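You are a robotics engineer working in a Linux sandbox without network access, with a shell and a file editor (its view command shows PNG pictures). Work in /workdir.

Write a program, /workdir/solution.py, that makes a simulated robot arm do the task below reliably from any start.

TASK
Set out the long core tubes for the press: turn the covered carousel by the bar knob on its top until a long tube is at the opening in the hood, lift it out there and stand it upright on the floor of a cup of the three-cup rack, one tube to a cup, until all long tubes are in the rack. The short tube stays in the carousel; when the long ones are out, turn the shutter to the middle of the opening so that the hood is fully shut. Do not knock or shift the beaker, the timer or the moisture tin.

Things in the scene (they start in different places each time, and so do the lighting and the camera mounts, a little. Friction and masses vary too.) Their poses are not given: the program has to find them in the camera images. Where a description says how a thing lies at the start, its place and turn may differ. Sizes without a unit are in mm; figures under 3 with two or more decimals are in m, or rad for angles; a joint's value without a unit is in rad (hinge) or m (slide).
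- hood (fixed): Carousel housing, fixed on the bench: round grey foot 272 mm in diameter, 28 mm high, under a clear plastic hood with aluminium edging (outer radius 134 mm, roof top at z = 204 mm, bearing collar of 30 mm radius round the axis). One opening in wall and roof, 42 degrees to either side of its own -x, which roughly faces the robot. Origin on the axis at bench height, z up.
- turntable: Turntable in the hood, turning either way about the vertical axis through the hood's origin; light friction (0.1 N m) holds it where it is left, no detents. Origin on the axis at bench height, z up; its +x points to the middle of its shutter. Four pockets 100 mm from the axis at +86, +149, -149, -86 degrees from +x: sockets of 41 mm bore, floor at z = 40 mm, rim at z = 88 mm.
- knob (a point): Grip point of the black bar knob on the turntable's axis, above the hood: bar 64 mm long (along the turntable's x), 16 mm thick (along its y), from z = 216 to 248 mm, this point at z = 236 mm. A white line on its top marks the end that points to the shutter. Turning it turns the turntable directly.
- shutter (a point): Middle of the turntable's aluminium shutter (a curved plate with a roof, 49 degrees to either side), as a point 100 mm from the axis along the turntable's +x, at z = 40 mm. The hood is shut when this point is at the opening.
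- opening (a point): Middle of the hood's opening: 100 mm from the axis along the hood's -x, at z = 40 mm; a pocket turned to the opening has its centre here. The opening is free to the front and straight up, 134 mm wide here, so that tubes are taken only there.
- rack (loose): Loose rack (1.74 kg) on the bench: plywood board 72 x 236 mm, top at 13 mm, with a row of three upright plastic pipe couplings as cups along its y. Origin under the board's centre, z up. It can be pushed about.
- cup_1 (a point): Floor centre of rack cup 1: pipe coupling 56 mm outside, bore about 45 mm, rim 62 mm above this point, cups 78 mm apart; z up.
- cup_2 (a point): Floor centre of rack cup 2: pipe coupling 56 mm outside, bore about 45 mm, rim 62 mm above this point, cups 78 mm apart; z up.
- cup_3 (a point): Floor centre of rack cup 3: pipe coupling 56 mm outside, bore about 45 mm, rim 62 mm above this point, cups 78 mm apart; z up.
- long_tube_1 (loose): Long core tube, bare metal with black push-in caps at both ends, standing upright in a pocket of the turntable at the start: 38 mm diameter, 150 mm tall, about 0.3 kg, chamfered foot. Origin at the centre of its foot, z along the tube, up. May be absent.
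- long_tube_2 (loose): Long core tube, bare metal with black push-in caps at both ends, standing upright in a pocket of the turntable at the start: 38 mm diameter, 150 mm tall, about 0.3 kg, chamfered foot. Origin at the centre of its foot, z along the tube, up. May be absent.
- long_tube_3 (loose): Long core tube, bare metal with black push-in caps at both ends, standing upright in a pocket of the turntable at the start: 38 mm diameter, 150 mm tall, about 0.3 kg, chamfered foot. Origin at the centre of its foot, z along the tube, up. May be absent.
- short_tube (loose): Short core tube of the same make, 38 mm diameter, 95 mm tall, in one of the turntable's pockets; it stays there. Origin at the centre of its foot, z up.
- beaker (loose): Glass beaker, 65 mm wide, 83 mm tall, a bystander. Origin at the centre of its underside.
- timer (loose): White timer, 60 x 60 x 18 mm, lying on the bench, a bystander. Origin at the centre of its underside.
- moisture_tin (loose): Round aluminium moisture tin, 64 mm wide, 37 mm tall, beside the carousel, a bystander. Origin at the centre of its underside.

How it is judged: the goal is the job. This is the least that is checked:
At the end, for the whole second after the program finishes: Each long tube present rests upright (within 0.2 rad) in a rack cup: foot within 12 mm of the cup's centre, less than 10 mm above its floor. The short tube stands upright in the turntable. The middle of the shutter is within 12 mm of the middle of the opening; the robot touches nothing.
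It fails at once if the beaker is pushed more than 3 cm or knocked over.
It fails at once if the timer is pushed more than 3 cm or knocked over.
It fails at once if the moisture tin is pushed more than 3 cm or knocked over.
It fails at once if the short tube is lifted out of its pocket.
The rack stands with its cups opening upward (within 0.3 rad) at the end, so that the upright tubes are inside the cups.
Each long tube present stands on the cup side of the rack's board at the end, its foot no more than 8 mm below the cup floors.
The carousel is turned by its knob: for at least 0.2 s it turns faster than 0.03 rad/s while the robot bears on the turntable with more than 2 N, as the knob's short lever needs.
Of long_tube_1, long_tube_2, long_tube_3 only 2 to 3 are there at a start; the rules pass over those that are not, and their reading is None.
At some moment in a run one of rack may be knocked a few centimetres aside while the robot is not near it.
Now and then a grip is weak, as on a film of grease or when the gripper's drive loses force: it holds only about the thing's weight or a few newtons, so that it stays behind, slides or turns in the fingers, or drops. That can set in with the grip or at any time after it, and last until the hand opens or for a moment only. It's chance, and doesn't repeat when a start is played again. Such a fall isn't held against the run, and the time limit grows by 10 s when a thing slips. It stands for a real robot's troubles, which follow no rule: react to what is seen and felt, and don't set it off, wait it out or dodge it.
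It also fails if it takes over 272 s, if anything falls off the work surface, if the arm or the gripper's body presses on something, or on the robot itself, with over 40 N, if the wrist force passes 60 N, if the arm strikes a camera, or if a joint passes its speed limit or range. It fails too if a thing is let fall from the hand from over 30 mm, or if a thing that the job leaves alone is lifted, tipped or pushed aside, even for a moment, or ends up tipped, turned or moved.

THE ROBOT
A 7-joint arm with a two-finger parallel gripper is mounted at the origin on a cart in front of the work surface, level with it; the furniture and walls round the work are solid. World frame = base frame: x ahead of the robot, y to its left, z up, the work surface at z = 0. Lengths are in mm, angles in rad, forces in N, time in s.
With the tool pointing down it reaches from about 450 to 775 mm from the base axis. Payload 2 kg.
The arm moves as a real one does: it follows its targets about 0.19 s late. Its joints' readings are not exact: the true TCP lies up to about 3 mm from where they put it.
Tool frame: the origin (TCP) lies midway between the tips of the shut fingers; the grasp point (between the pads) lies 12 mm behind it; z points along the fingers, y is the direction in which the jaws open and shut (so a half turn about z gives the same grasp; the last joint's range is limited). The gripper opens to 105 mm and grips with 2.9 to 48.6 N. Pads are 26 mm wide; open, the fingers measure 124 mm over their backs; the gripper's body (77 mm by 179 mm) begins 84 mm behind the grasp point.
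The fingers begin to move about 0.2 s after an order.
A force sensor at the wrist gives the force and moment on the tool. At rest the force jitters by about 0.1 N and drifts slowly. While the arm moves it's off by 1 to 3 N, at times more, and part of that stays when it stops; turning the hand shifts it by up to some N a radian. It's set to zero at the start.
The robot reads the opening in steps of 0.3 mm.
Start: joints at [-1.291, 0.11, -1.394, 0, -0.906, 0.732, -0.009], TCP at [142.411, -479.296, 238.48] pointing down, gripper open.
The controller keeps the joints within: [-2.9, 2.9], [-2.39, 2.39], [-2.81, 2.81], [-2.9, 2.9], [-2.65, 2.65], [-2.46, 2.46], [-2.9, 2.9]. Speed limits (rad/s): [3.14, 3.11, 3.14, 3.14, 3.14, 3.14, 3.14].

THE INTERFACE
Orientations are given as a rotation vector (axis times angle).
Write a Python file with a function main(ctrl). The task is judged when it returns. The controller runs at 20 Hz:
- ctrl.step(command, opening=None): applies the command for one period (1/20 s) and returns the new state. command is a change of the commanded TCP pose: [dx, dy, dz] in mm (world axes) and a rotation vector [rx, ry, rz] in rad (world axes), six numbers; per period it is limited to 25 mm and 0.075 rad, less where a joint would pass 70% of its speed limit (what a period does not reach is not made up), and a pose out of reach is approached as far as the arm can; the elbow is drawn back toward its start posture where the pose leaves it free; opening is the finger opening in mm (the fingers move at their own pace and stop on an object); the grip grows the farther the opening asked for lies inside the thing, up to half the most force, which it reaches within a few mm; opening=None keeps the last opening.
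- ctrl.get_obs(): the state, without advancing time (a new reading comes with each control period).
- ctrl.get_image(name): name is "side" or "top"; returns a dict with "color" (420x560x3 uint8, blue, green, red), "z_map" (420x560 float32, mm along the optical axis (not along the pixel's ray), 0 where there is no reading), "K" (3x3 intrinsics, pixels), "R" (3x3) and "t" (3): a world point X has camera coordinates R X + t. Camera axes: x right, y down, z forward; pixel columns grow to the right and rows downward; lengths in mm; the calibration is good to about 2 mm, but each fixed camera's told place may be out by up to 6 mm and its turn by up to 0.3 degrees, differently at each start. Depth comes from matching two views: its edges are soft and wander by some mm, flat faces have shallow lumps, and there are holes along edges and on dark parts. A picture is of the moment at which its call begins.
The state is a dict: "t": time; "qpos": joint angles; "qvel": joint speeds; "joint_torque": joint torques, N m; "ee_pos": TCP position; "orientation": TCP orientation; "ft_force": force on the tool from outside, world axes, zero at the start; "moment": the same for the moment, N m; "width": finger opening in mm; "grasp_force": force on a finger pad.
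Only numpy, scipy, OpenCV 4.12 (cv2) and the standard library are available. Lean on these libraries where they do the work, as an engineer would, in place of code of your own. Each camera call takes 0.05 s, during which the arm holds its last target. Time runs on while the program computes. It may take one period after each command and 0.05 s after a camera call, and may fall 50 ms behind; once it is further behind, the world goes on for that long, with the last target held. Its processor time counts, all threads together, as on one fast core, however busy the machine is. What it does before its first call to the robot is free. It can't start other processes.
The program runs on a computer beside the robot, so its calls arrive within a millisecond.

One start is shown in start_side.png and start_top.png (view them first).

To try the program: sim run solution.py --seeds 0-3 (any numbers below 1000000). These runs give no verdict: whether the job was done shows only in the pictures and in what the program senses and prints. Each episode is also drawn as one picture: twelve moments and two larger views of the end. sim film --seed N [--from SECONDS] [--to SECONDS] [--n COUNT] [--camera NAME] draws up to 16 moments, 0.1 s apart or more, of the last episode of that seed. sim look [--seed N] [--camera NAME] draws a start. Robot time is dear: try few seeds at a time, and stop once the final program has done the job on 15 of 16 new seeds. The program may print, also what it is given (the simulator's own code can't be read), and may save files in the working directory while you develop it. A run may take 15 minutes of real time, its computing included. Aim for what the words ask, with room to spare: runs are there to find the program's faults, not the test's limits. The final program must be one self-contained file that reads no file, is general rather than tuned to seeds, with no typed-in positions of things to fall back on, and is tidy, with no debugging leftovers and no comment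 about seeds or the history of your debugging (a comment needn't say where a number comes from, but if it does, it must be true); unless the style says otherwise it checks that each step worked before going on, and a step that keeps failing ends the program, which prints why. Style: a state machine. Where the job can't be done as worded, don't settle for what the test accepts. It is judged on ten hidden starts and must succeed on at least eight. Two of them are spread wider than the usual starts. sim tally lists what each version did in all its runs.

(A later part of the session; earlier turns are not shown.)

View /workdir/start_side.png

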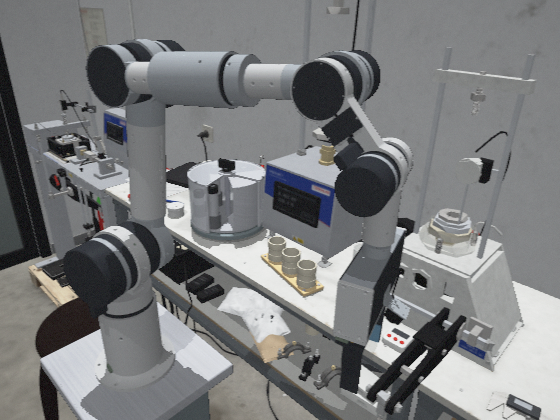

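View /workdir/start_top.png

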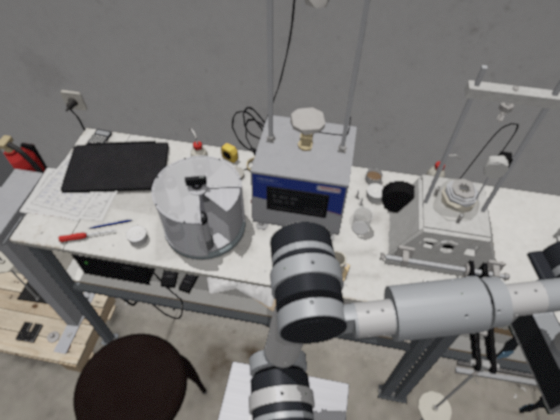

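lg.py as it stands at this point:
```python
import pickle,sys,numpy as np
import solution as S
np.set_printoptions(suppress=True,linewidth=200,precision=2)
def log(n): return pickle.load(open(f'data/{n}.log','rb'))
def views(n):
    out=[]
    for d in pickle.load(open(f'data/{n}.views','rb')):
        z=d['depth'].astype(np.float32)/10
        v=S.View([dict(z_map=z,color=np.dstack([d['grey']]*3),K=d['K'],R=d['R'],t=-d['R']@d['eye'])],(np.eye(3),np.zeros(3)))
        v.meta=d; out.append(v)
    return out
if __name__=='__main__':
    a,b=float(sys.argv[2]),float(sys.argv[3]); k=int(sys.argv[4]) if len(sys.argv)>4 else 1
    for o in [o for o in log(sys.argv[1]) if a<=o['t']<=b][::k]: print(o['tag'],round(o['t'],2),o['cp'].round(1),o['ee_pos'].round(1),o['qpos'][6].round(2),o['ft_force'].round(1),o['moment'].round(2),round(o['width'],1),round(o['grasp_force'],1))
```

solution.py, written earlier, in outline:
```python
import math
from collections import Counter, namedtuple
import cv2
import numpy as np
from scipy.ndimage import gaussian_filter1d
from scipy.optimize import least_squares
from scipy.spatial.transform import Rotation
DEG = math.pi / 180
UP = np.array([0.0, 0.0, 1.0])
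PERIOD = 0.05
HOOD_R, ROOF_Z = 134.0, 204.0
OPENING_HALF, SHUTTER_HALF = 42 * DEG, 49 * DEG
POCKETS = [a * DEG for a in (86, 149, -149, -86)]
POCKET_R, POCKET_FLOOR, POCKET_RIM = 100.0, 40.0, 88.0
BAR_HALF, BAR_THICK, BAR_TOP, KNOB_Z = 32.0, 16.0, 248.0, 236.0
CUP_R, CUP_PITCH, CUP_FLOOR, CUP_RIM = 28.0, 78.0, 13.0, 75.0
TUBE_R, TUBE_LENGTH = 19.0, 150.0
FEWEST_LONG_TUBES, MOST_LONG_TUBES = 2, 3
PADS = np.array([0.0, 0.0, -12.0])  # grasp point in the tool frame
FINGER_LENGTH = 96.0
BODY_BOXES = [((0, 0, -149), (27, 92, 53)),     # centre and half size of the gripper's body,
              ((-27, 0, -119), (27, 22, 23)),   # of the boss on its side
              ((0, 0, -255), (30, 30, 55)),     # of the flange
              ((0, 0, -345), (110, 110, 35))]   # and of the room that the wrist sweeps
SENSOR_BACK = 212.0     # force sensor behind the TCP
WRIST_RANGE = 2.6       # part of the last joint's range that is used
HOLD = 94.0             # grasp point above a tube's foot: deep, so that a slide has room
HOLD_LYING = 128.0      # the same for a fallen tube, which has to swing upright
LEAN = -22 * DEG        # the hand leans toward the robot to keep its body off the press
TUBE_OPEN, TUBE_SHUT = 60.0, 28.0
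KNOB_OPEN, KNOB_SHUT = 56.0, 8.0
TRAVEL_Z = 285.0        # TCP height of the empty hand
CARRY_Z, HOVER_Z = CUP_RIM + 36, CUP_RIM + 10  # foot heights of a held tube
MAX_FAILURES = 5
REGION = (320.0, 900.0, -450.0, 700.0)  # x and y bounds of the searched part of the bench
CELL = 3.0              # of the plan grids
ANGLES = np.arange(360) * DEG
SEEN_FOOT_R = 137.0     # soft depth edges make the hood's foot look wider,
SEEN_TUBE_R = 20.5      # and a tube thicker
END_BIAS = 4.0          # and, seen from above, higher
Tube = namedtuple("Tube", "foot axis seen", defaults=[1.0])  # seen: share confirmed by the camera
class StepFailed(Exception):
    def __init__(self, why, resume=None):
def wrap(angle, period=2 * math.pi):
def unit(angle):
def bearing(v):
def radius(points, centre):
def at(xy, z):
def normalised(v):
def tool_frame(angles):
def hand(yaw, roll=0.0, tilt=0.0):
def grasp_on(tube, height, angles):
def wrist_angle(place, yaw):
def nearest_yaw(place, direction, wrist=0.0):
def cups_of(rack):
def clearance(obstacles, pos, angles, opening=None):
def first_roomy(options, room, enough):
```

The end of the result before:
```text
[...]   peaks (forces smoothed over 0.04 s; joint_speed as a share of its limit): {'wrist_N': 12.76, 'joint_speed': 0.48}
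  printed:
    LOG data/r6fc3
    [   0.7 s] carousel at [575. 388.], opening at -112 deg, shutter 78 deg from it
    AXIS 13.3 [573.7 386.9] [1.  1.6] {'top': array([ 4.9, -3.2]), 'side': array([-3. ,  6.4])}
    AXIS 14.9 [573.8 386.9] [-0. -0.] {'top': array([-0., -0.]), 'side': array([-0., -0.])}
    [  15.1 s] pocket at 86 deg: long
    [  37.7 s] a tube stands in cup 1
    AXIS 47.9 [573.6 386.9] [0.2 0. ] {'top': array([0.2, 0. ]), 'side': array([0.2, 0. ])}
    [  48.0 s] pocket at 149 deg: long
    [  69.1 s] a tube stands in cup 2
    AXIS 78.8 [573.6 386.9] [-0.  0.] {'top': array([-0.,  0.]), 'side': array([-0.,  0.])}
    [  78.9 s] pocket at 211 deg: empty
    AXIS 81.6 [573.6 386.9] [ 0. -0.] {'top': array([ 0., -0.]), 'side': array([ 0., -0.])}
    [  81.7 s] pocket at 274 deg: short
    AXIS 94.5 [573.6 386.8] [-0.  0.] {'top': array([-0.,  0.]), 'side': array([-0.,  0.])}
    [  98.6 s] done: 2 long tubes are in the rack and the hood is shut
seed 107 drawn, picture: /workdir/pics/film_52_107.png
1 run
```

```bash
cd /workdir && md5sum solution.py && sim run solution.py --seeds 200-203
```

```text
f800ca9dfcc2c1dfc6073800110266f7  solution.py
seed 200: ran (115.49 s, 0.14 s of it while the program computed)
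  peaks (forces smoothed over 0.04 s; joint_speed as a share of its limit): {'wrist_N': 10.54, 'joint_speed': 0.48}
  printed:
    [   0.7 s] carousel at [574. 402.], opening at -124 deg, shutter 23 deg from it
    [  14.5 s] pocket at 86 deg: short
    [  17.3 s] pocket at 149 deg: long
    [  37.4 s] a tube stands in cup 1
    [  48.1 s] pocket at 211 deg: long
    [  68.2 s] a tube stands in cup 2
    [  78.6 s] pocket at 274 deg: long
    [  99.3 s] a tube stands in cup 3
    [ 114.2 s] done: 3 long tubes are in the rack and the hood is shut
seed 201: ran (28.83 s, 0.13 s of it while the program computed)
  peaks (forces smoothed over 0.04 s; joint_speed as a share of its limit): {'wrist_N': 11.72, 'joint_speed': 0.44}
  printed:
    [   0.7 s] carousel at [590. 396.], opening at -116 deg, shutter 37 deg from it
    [  13.6 s] pocket at 86 deg: short
    [  16.3 s] pocket at 149 deg: long
    [  25.9 s] carry: the rack is not seen
    [  26.3 s] carry: the rack is not seen
    [  26.7 s] carry: the rack is not seen
    [  27.1 s] carry: the rack is not seen
    [  27.5 s] carry: the rack is not seen
    [  27.5 s] giving up, because 'carry' keeps failing: the rack is not seen
seed 202: ran (86.08 s, 0.13 s of it while the program computed)
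  peaks (forces smoothed over 0.04 s; joint_speed as a share of its limit): {'wrist_N': 15.61, 'joint_speed': 0.49}
  printed:
    [   0.7 s] carousel at [570. 389.], opening at -113 deg, shutter 62 deg from it
    [  12.2 s] pocket at 86 deg: long
    [  33.3 s] a tube stands in cup 1
    [  44.0 s] pocket at 149 deg: short
    [  46.8 s] pocket at 211 deg: long
    [  67.0 s] a tube stands in cup 2
    [  77.3 s] pocket at 274 deg: empty
    [  84.8 s] done: 2 long tubes are in the rack and the hood is shut
seed 203: ran (114.36 s, 0.41 s of it while the program computed)
  peaks (forces smoothed over 0.04 s; joint_speed as a share of its limit): {'wrist_N': 13.8, 'joint_speed': 0.44}
  printed:
    [   0.8 s] carousel at [580. 382.], opening at -122 deg, shutter 22 deg from it
    [  14.6 s] pocket at 86 deg: long
    [  35.6 s] a tube stands in cup 1
    [  45.7 s] pocket at 149 deg: long
    [  65.2 s] a tube stands in cup 2
    [  74.8 s] pocket at 211 deg: short
    [  77.6 s] pocket at 274 deg: long
    [  98.9 s] a tube stands in cup 3
    [ 113.1 s] done: 3 long tubes are in the rack and the hood is shut
seed 200 drawn, picture: /workdir/pics/film_56_200.png
seed 201 drawn, picture: /workdir/pics/film_56_201.png
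seed 202 drawn, picture: /workdir/pics/film_56_202.png
seed 203 drawn, picture: /workdir/pics/film_56_203.png
4 run
```

View /workdir/pics/film_56_201.png

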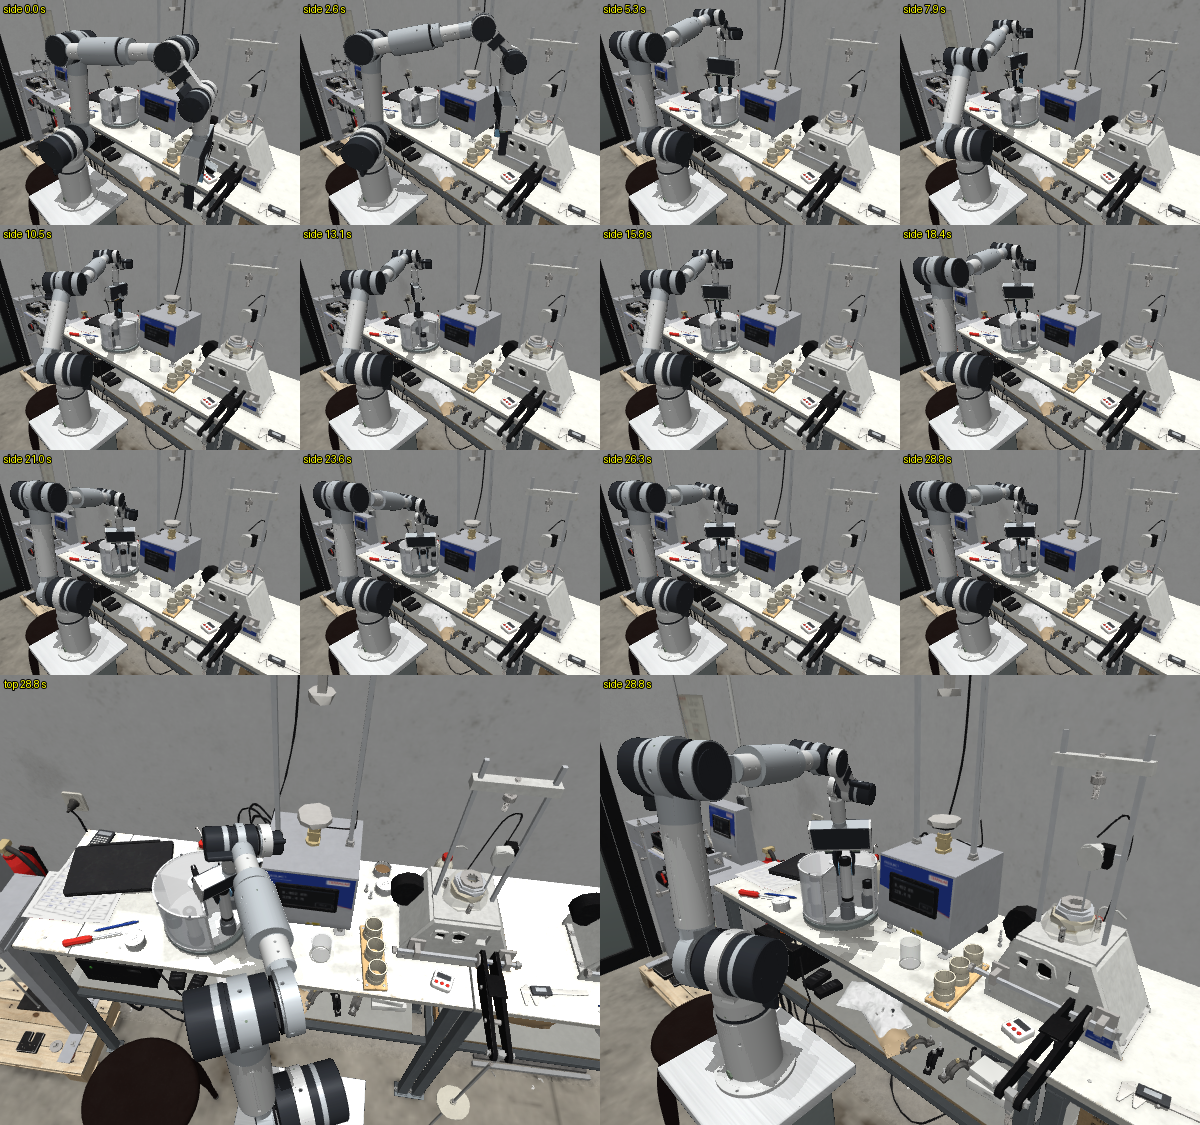

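```bash
cd /workdir && cat solution.py hook.py > dev.py; sim run dev.py --seeds 201 | grep LOG; ls data | wc -l; ls data | head -100
```

```text
    LOG data/r1d6d
79
claim0
claim1
claim2
claim3
ex0.pkl
ex1.pkl
ex1r.pkl
g1799222595.511.pkl
g1799222601.386.pkl
g1799222725.822.pkl
g1799222733.606.pkl
g1799222734.701.pkl
g1799222735.074.pkl
g1799222748.047.pkl
g1799222759.866.pkl
g1799222760.282.pkl
g1799222764.703.pkl
g1799222776.280.pkl
g1799222783.604.pkl
r01e1.log
r01e1.views
r07c2.log
r07c2.views
r0a30.log
r0a30.views
r140f.log
r140f.views
r1d6d.log
r1d6d.views
r2785.log
r2785.views
r30b0.log
r30b0.views
r3487443.log
r3487443.views
r46dc.log
r46dc.views
r485f.log
r485f.views
r4cc3.log
r4cc3.views
r5b80.log
r5b80.views
r6378.log
r6378.views
r64b0.log
r64b0.views
r6fc3.log
r6fc3.views
r70fd.log
r70fd.views
r89d8.log
r89d8.views
r8fda.log
r8fda.views
r9761.log
r9761.views
r9f1d.log
r9f1d.views
rb7dd.log
rb7dd.views
rc4ba.log
rc4ba.views
rc90d.log
rc90d.views
rd003.log
rd003.views
rd88f.log
rd88f.views
rdcf3.log
rdcf3.views
re680.log
re680.views
rea1c.log
rea1c.views
rf015.log
rf015.views
rfc78.log
rfc78.views
```

```bash
cd /workdir && python3 - <<'E'
from lg import *
import cv2
from solution import *
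vs=views('r1d6d')
for v in vs:
    r=locate_rack(v)
    print(v.meta['tag'],v.meta['cam'],round(v.meta['t'],1),r, None if r is None else fit_rack(v,r), v.eye)
s=vs[-1]; t=[v for v in vs if v.meta['cam']=='top'][-1]
ims=[]
for v in (s,t):
    p=v.between(5,260); p=p[np.argsort(p[:,2])]
    im=np.zeros((700,900,3),np.uint8)
    col=cv2.applyColorMap((p[:,2]/110*255).clip(0,255).astype(np.uint8)[:,None],cv2.COLORMAP_JET)[:,0]
    for q,c in zip(p,col): cv2.circle(im,(int((100-q[1])*2),int((730-q[0])*2)),1,tuple(int(x) for x in c),-1)
    r=locate_rack(v)
    if r is not None:
        for c in cups_of(r): cv2.circle(im,(int((100-c[1])*2),int((730-c[0])*2)),56,(255,255,255),1)
    ims.append(im)
cv2.imwrite('/tmp/a.png',np.hstack(ims))
E
```

View /tmp/a.png

```text
survey top 0.3 [ 528.5 -160.5    0.1] [ 530.16 -160.25    0.09] [-258.64  -16.94 1207.86]
survey side 0.6 [ 534.5 -157.5    0.1] None [-298.73 -712.4   762.68]
next_pocket side 13.5 [ 528.5 -166.5    0.1] None [-307.28 -720.08  762.68]
next_pocket side 16.3 [ 528.5 -166.5    0.1] None [-307.1  -720.11  762.68]
next_pocket top 16.4 [ 525.5 -160.5    0.1] [ 527.23 -161.95    0.09] [-261.64  -19.21 1207.86]
lift_out side 25.8 [ 528.5 -163.5    0.1] None [-307.1  -720.11  762.68]
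carry side 25.9 [ 528.5 -166.5    0.1] None [-307.1  -720.11  762.68]
carry side 26.3 [ 528.5 -166.5    0.1] None [-307.1  -720.11  762.68]
carry side 26.8 [ 528.5 -166.5    0.1] None [-307.1  -720.11  762.68]
carry side 27.3 [ 525.5 -166.5    0.1] None [-307.1  -720.11  762.68]
carry side 27.7 [ 528.5 -166.5    0.1] None [-307.1  -720.11  762.68]
```

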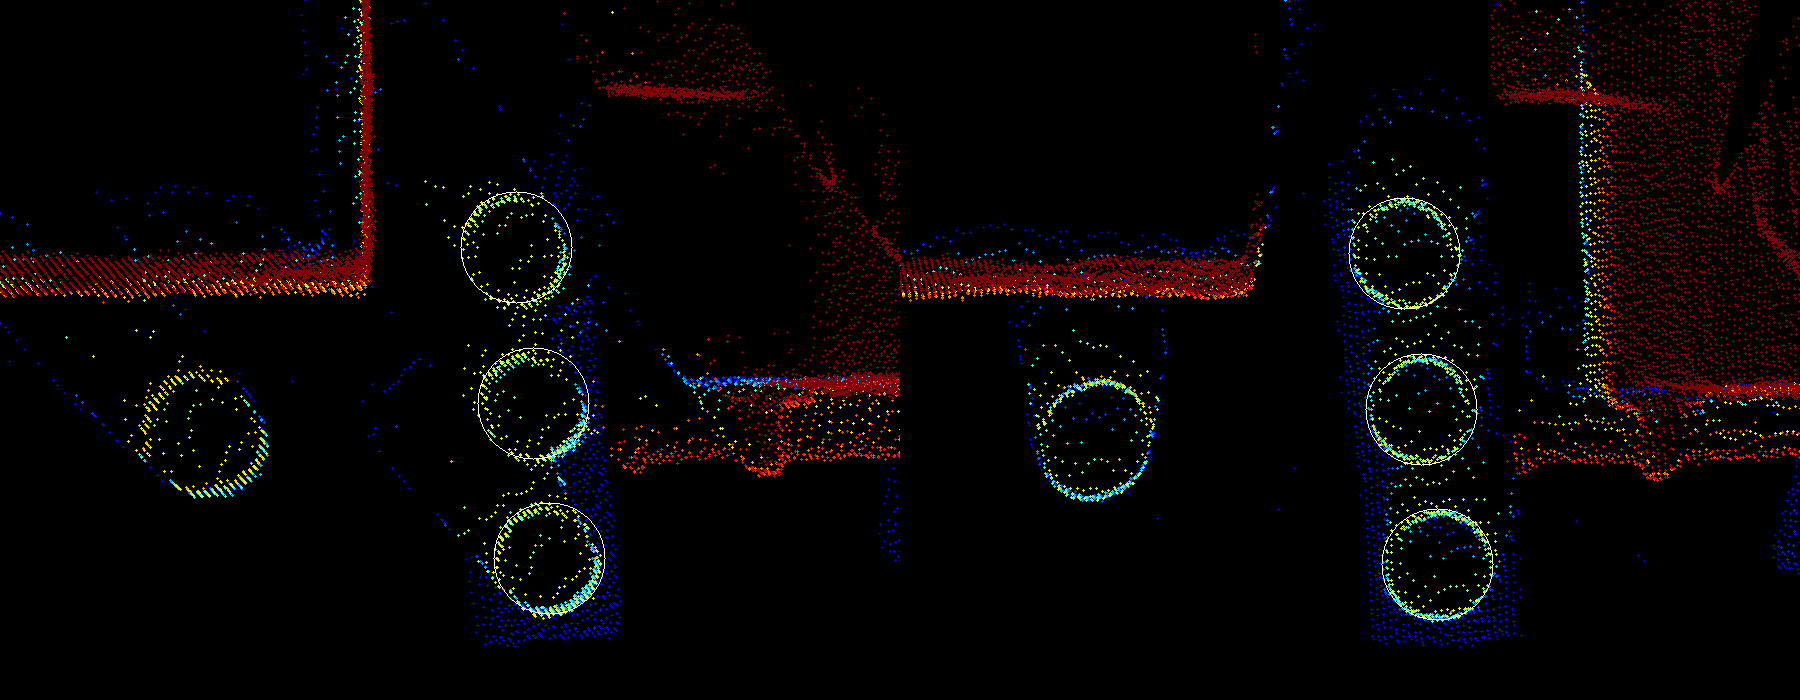

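```bash
cd /workdir && time sim look --seed 300 --camera top; ls -la pics/look*; python3 -c "
import cv2,glob
for f in glob.glob('pics/look*'): print(f,cv2.imread(f).shape)"
```

```text
picture: /workdir/pics/look_3.png
-rw-r--r-- 1 agent agent 388293 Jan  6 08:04 pics/look_1.png
-rw-r--r-- 1 agent agent 277388 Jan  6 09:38 pics/look_3.png
pics/look_3.png (420, 560, 3)
pics/look_1.png (420, 560, 3)

real	0m5.294s
user	0m0.029s
sys	0m0.014s
```

```bash
cd /workdir && mkdir -p looks && for s in $(seq 300 347); do f=$(sim look --seed $s --camera top | awk '{print $2}'); mv $f looks/t$s.png; done; python3 - <<'E'
import cv2,numpy as np
for k,r in enumerate((range(300,324),range(324,348))):
    ims=[]
    for s in r:
        im=cv2.imread(f'looks/t{s}.png')[130:330,100:480].copy(); cv2.putText(im,str(s),(3,15),0,0.55,(0,255,255),2); ims.append(im)
    cv2.imwrite(f'/tmp/m{k}.png',np.vstack([np.hstack(ims[i:i+4]) for i in range(0,24,4)]))
E
```

View /tmp/m0.png

View /tmp/m1.png

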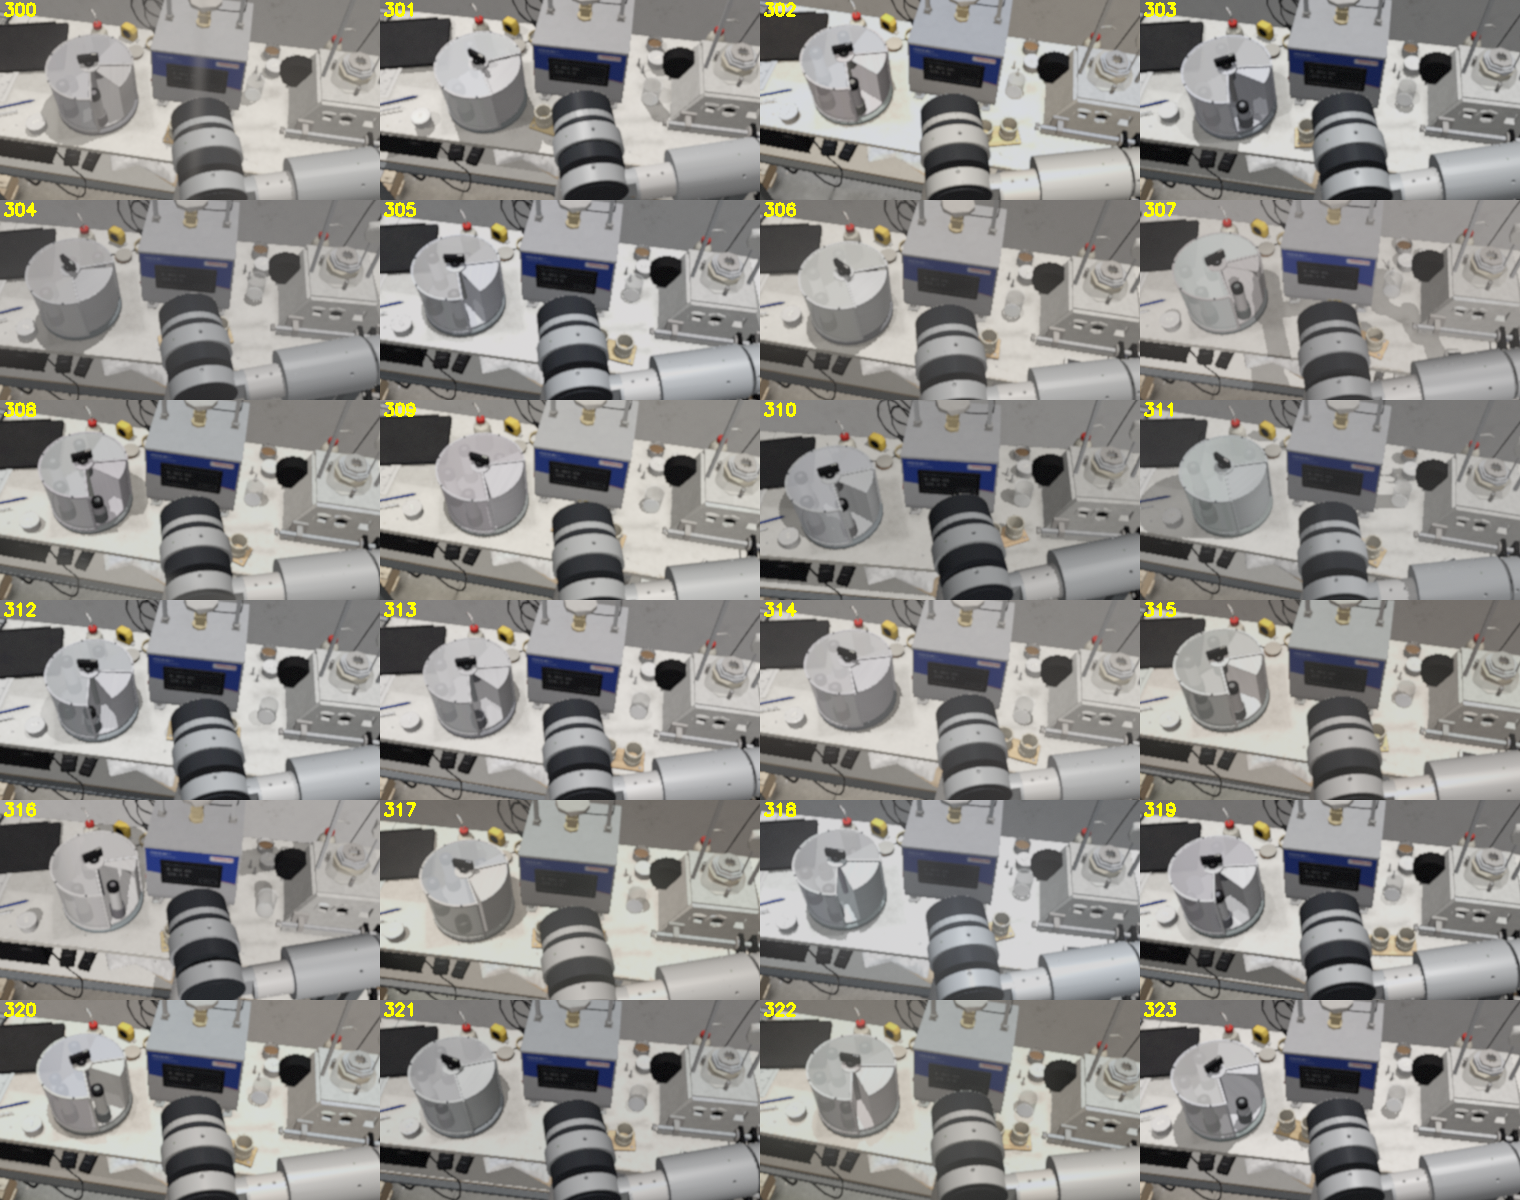

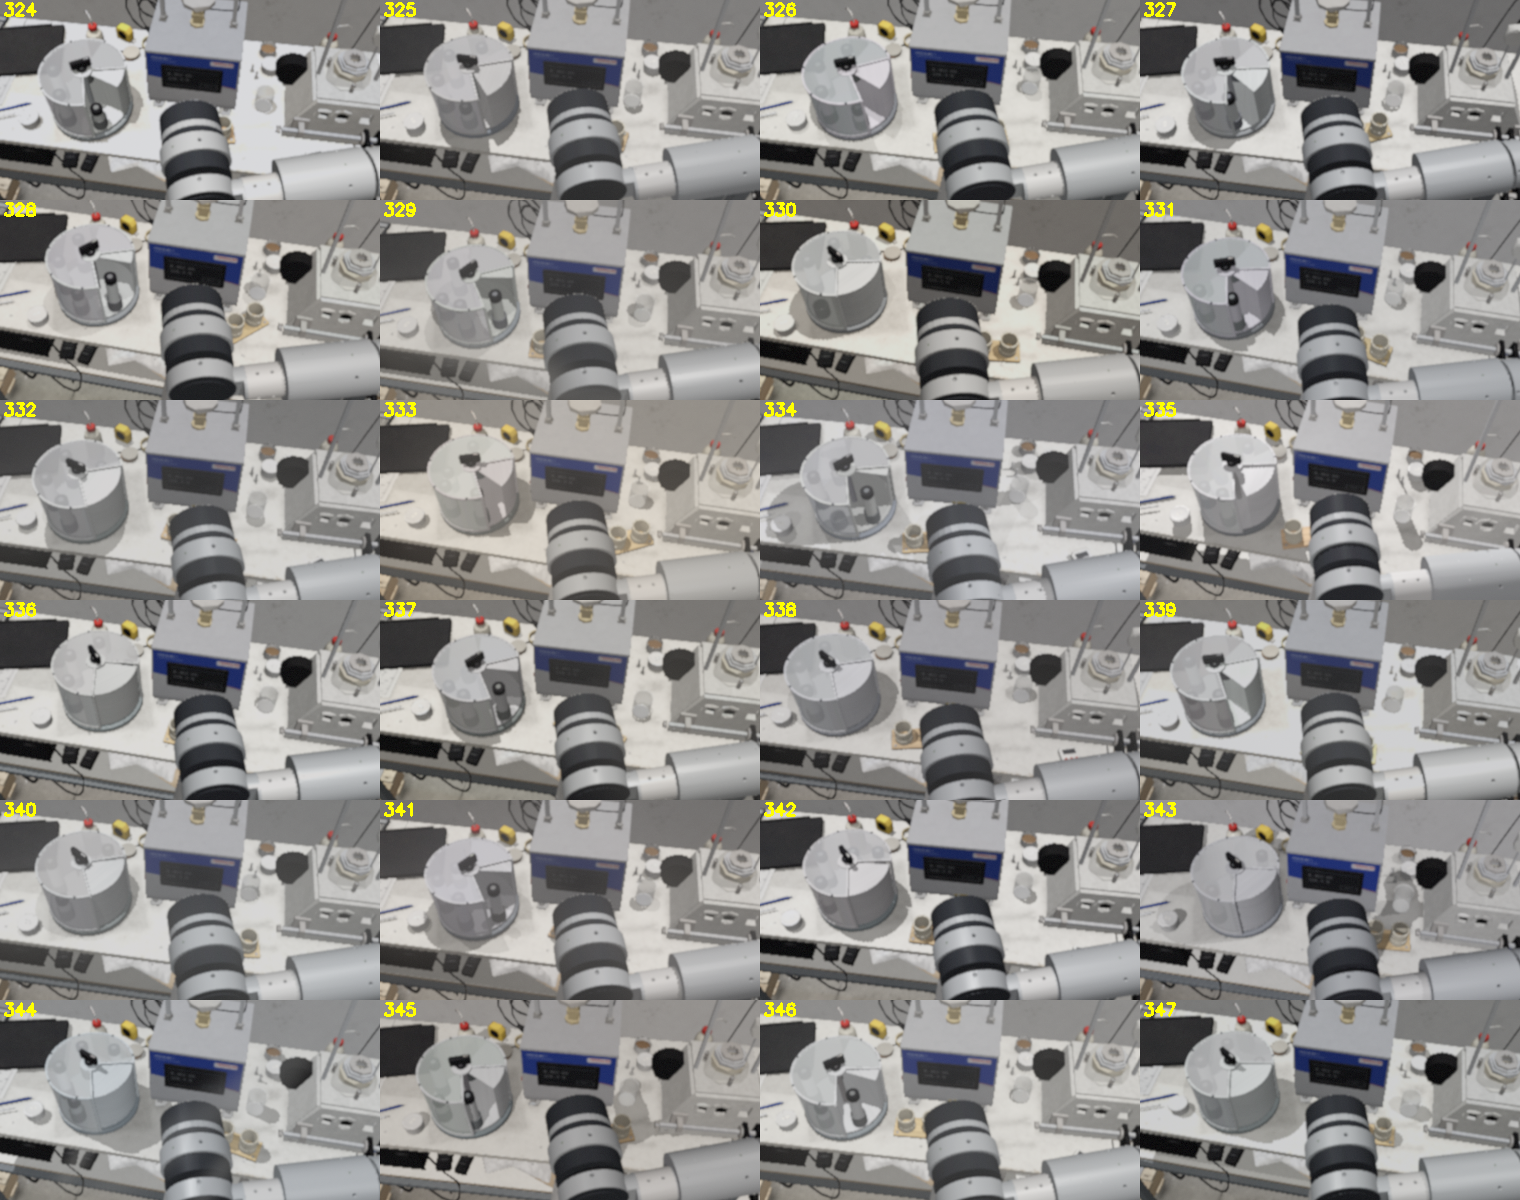

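```bash
cd /workdir && for s in $(seq 400 519); do f=$(sim look --seed $s --camera side | awk '{print $2}'); mv $f looks/s$s.png; done; python3 - <<'E'
import cv2,numpy as np
for k,r in enumerate((range(400,440),range(440,480),range(480,520))):
    ims=[]
    for s in r:
        im=cv2.imread(f'looks/s{s}.png')[150:340,130:410].copy(); cv2.putText(im,str(s),(3,15),0,0.55,(0,255,255),2); ims.append(im)
    cv2.imwrite(f'/tmp/m{k}.png',np.vstack([np.hstack(ims[i:i+5]) for i in range(0,40,5)]))
E
```

View /tmp/m0.png

View /tmp/m1.png

View /tmp/m2.png

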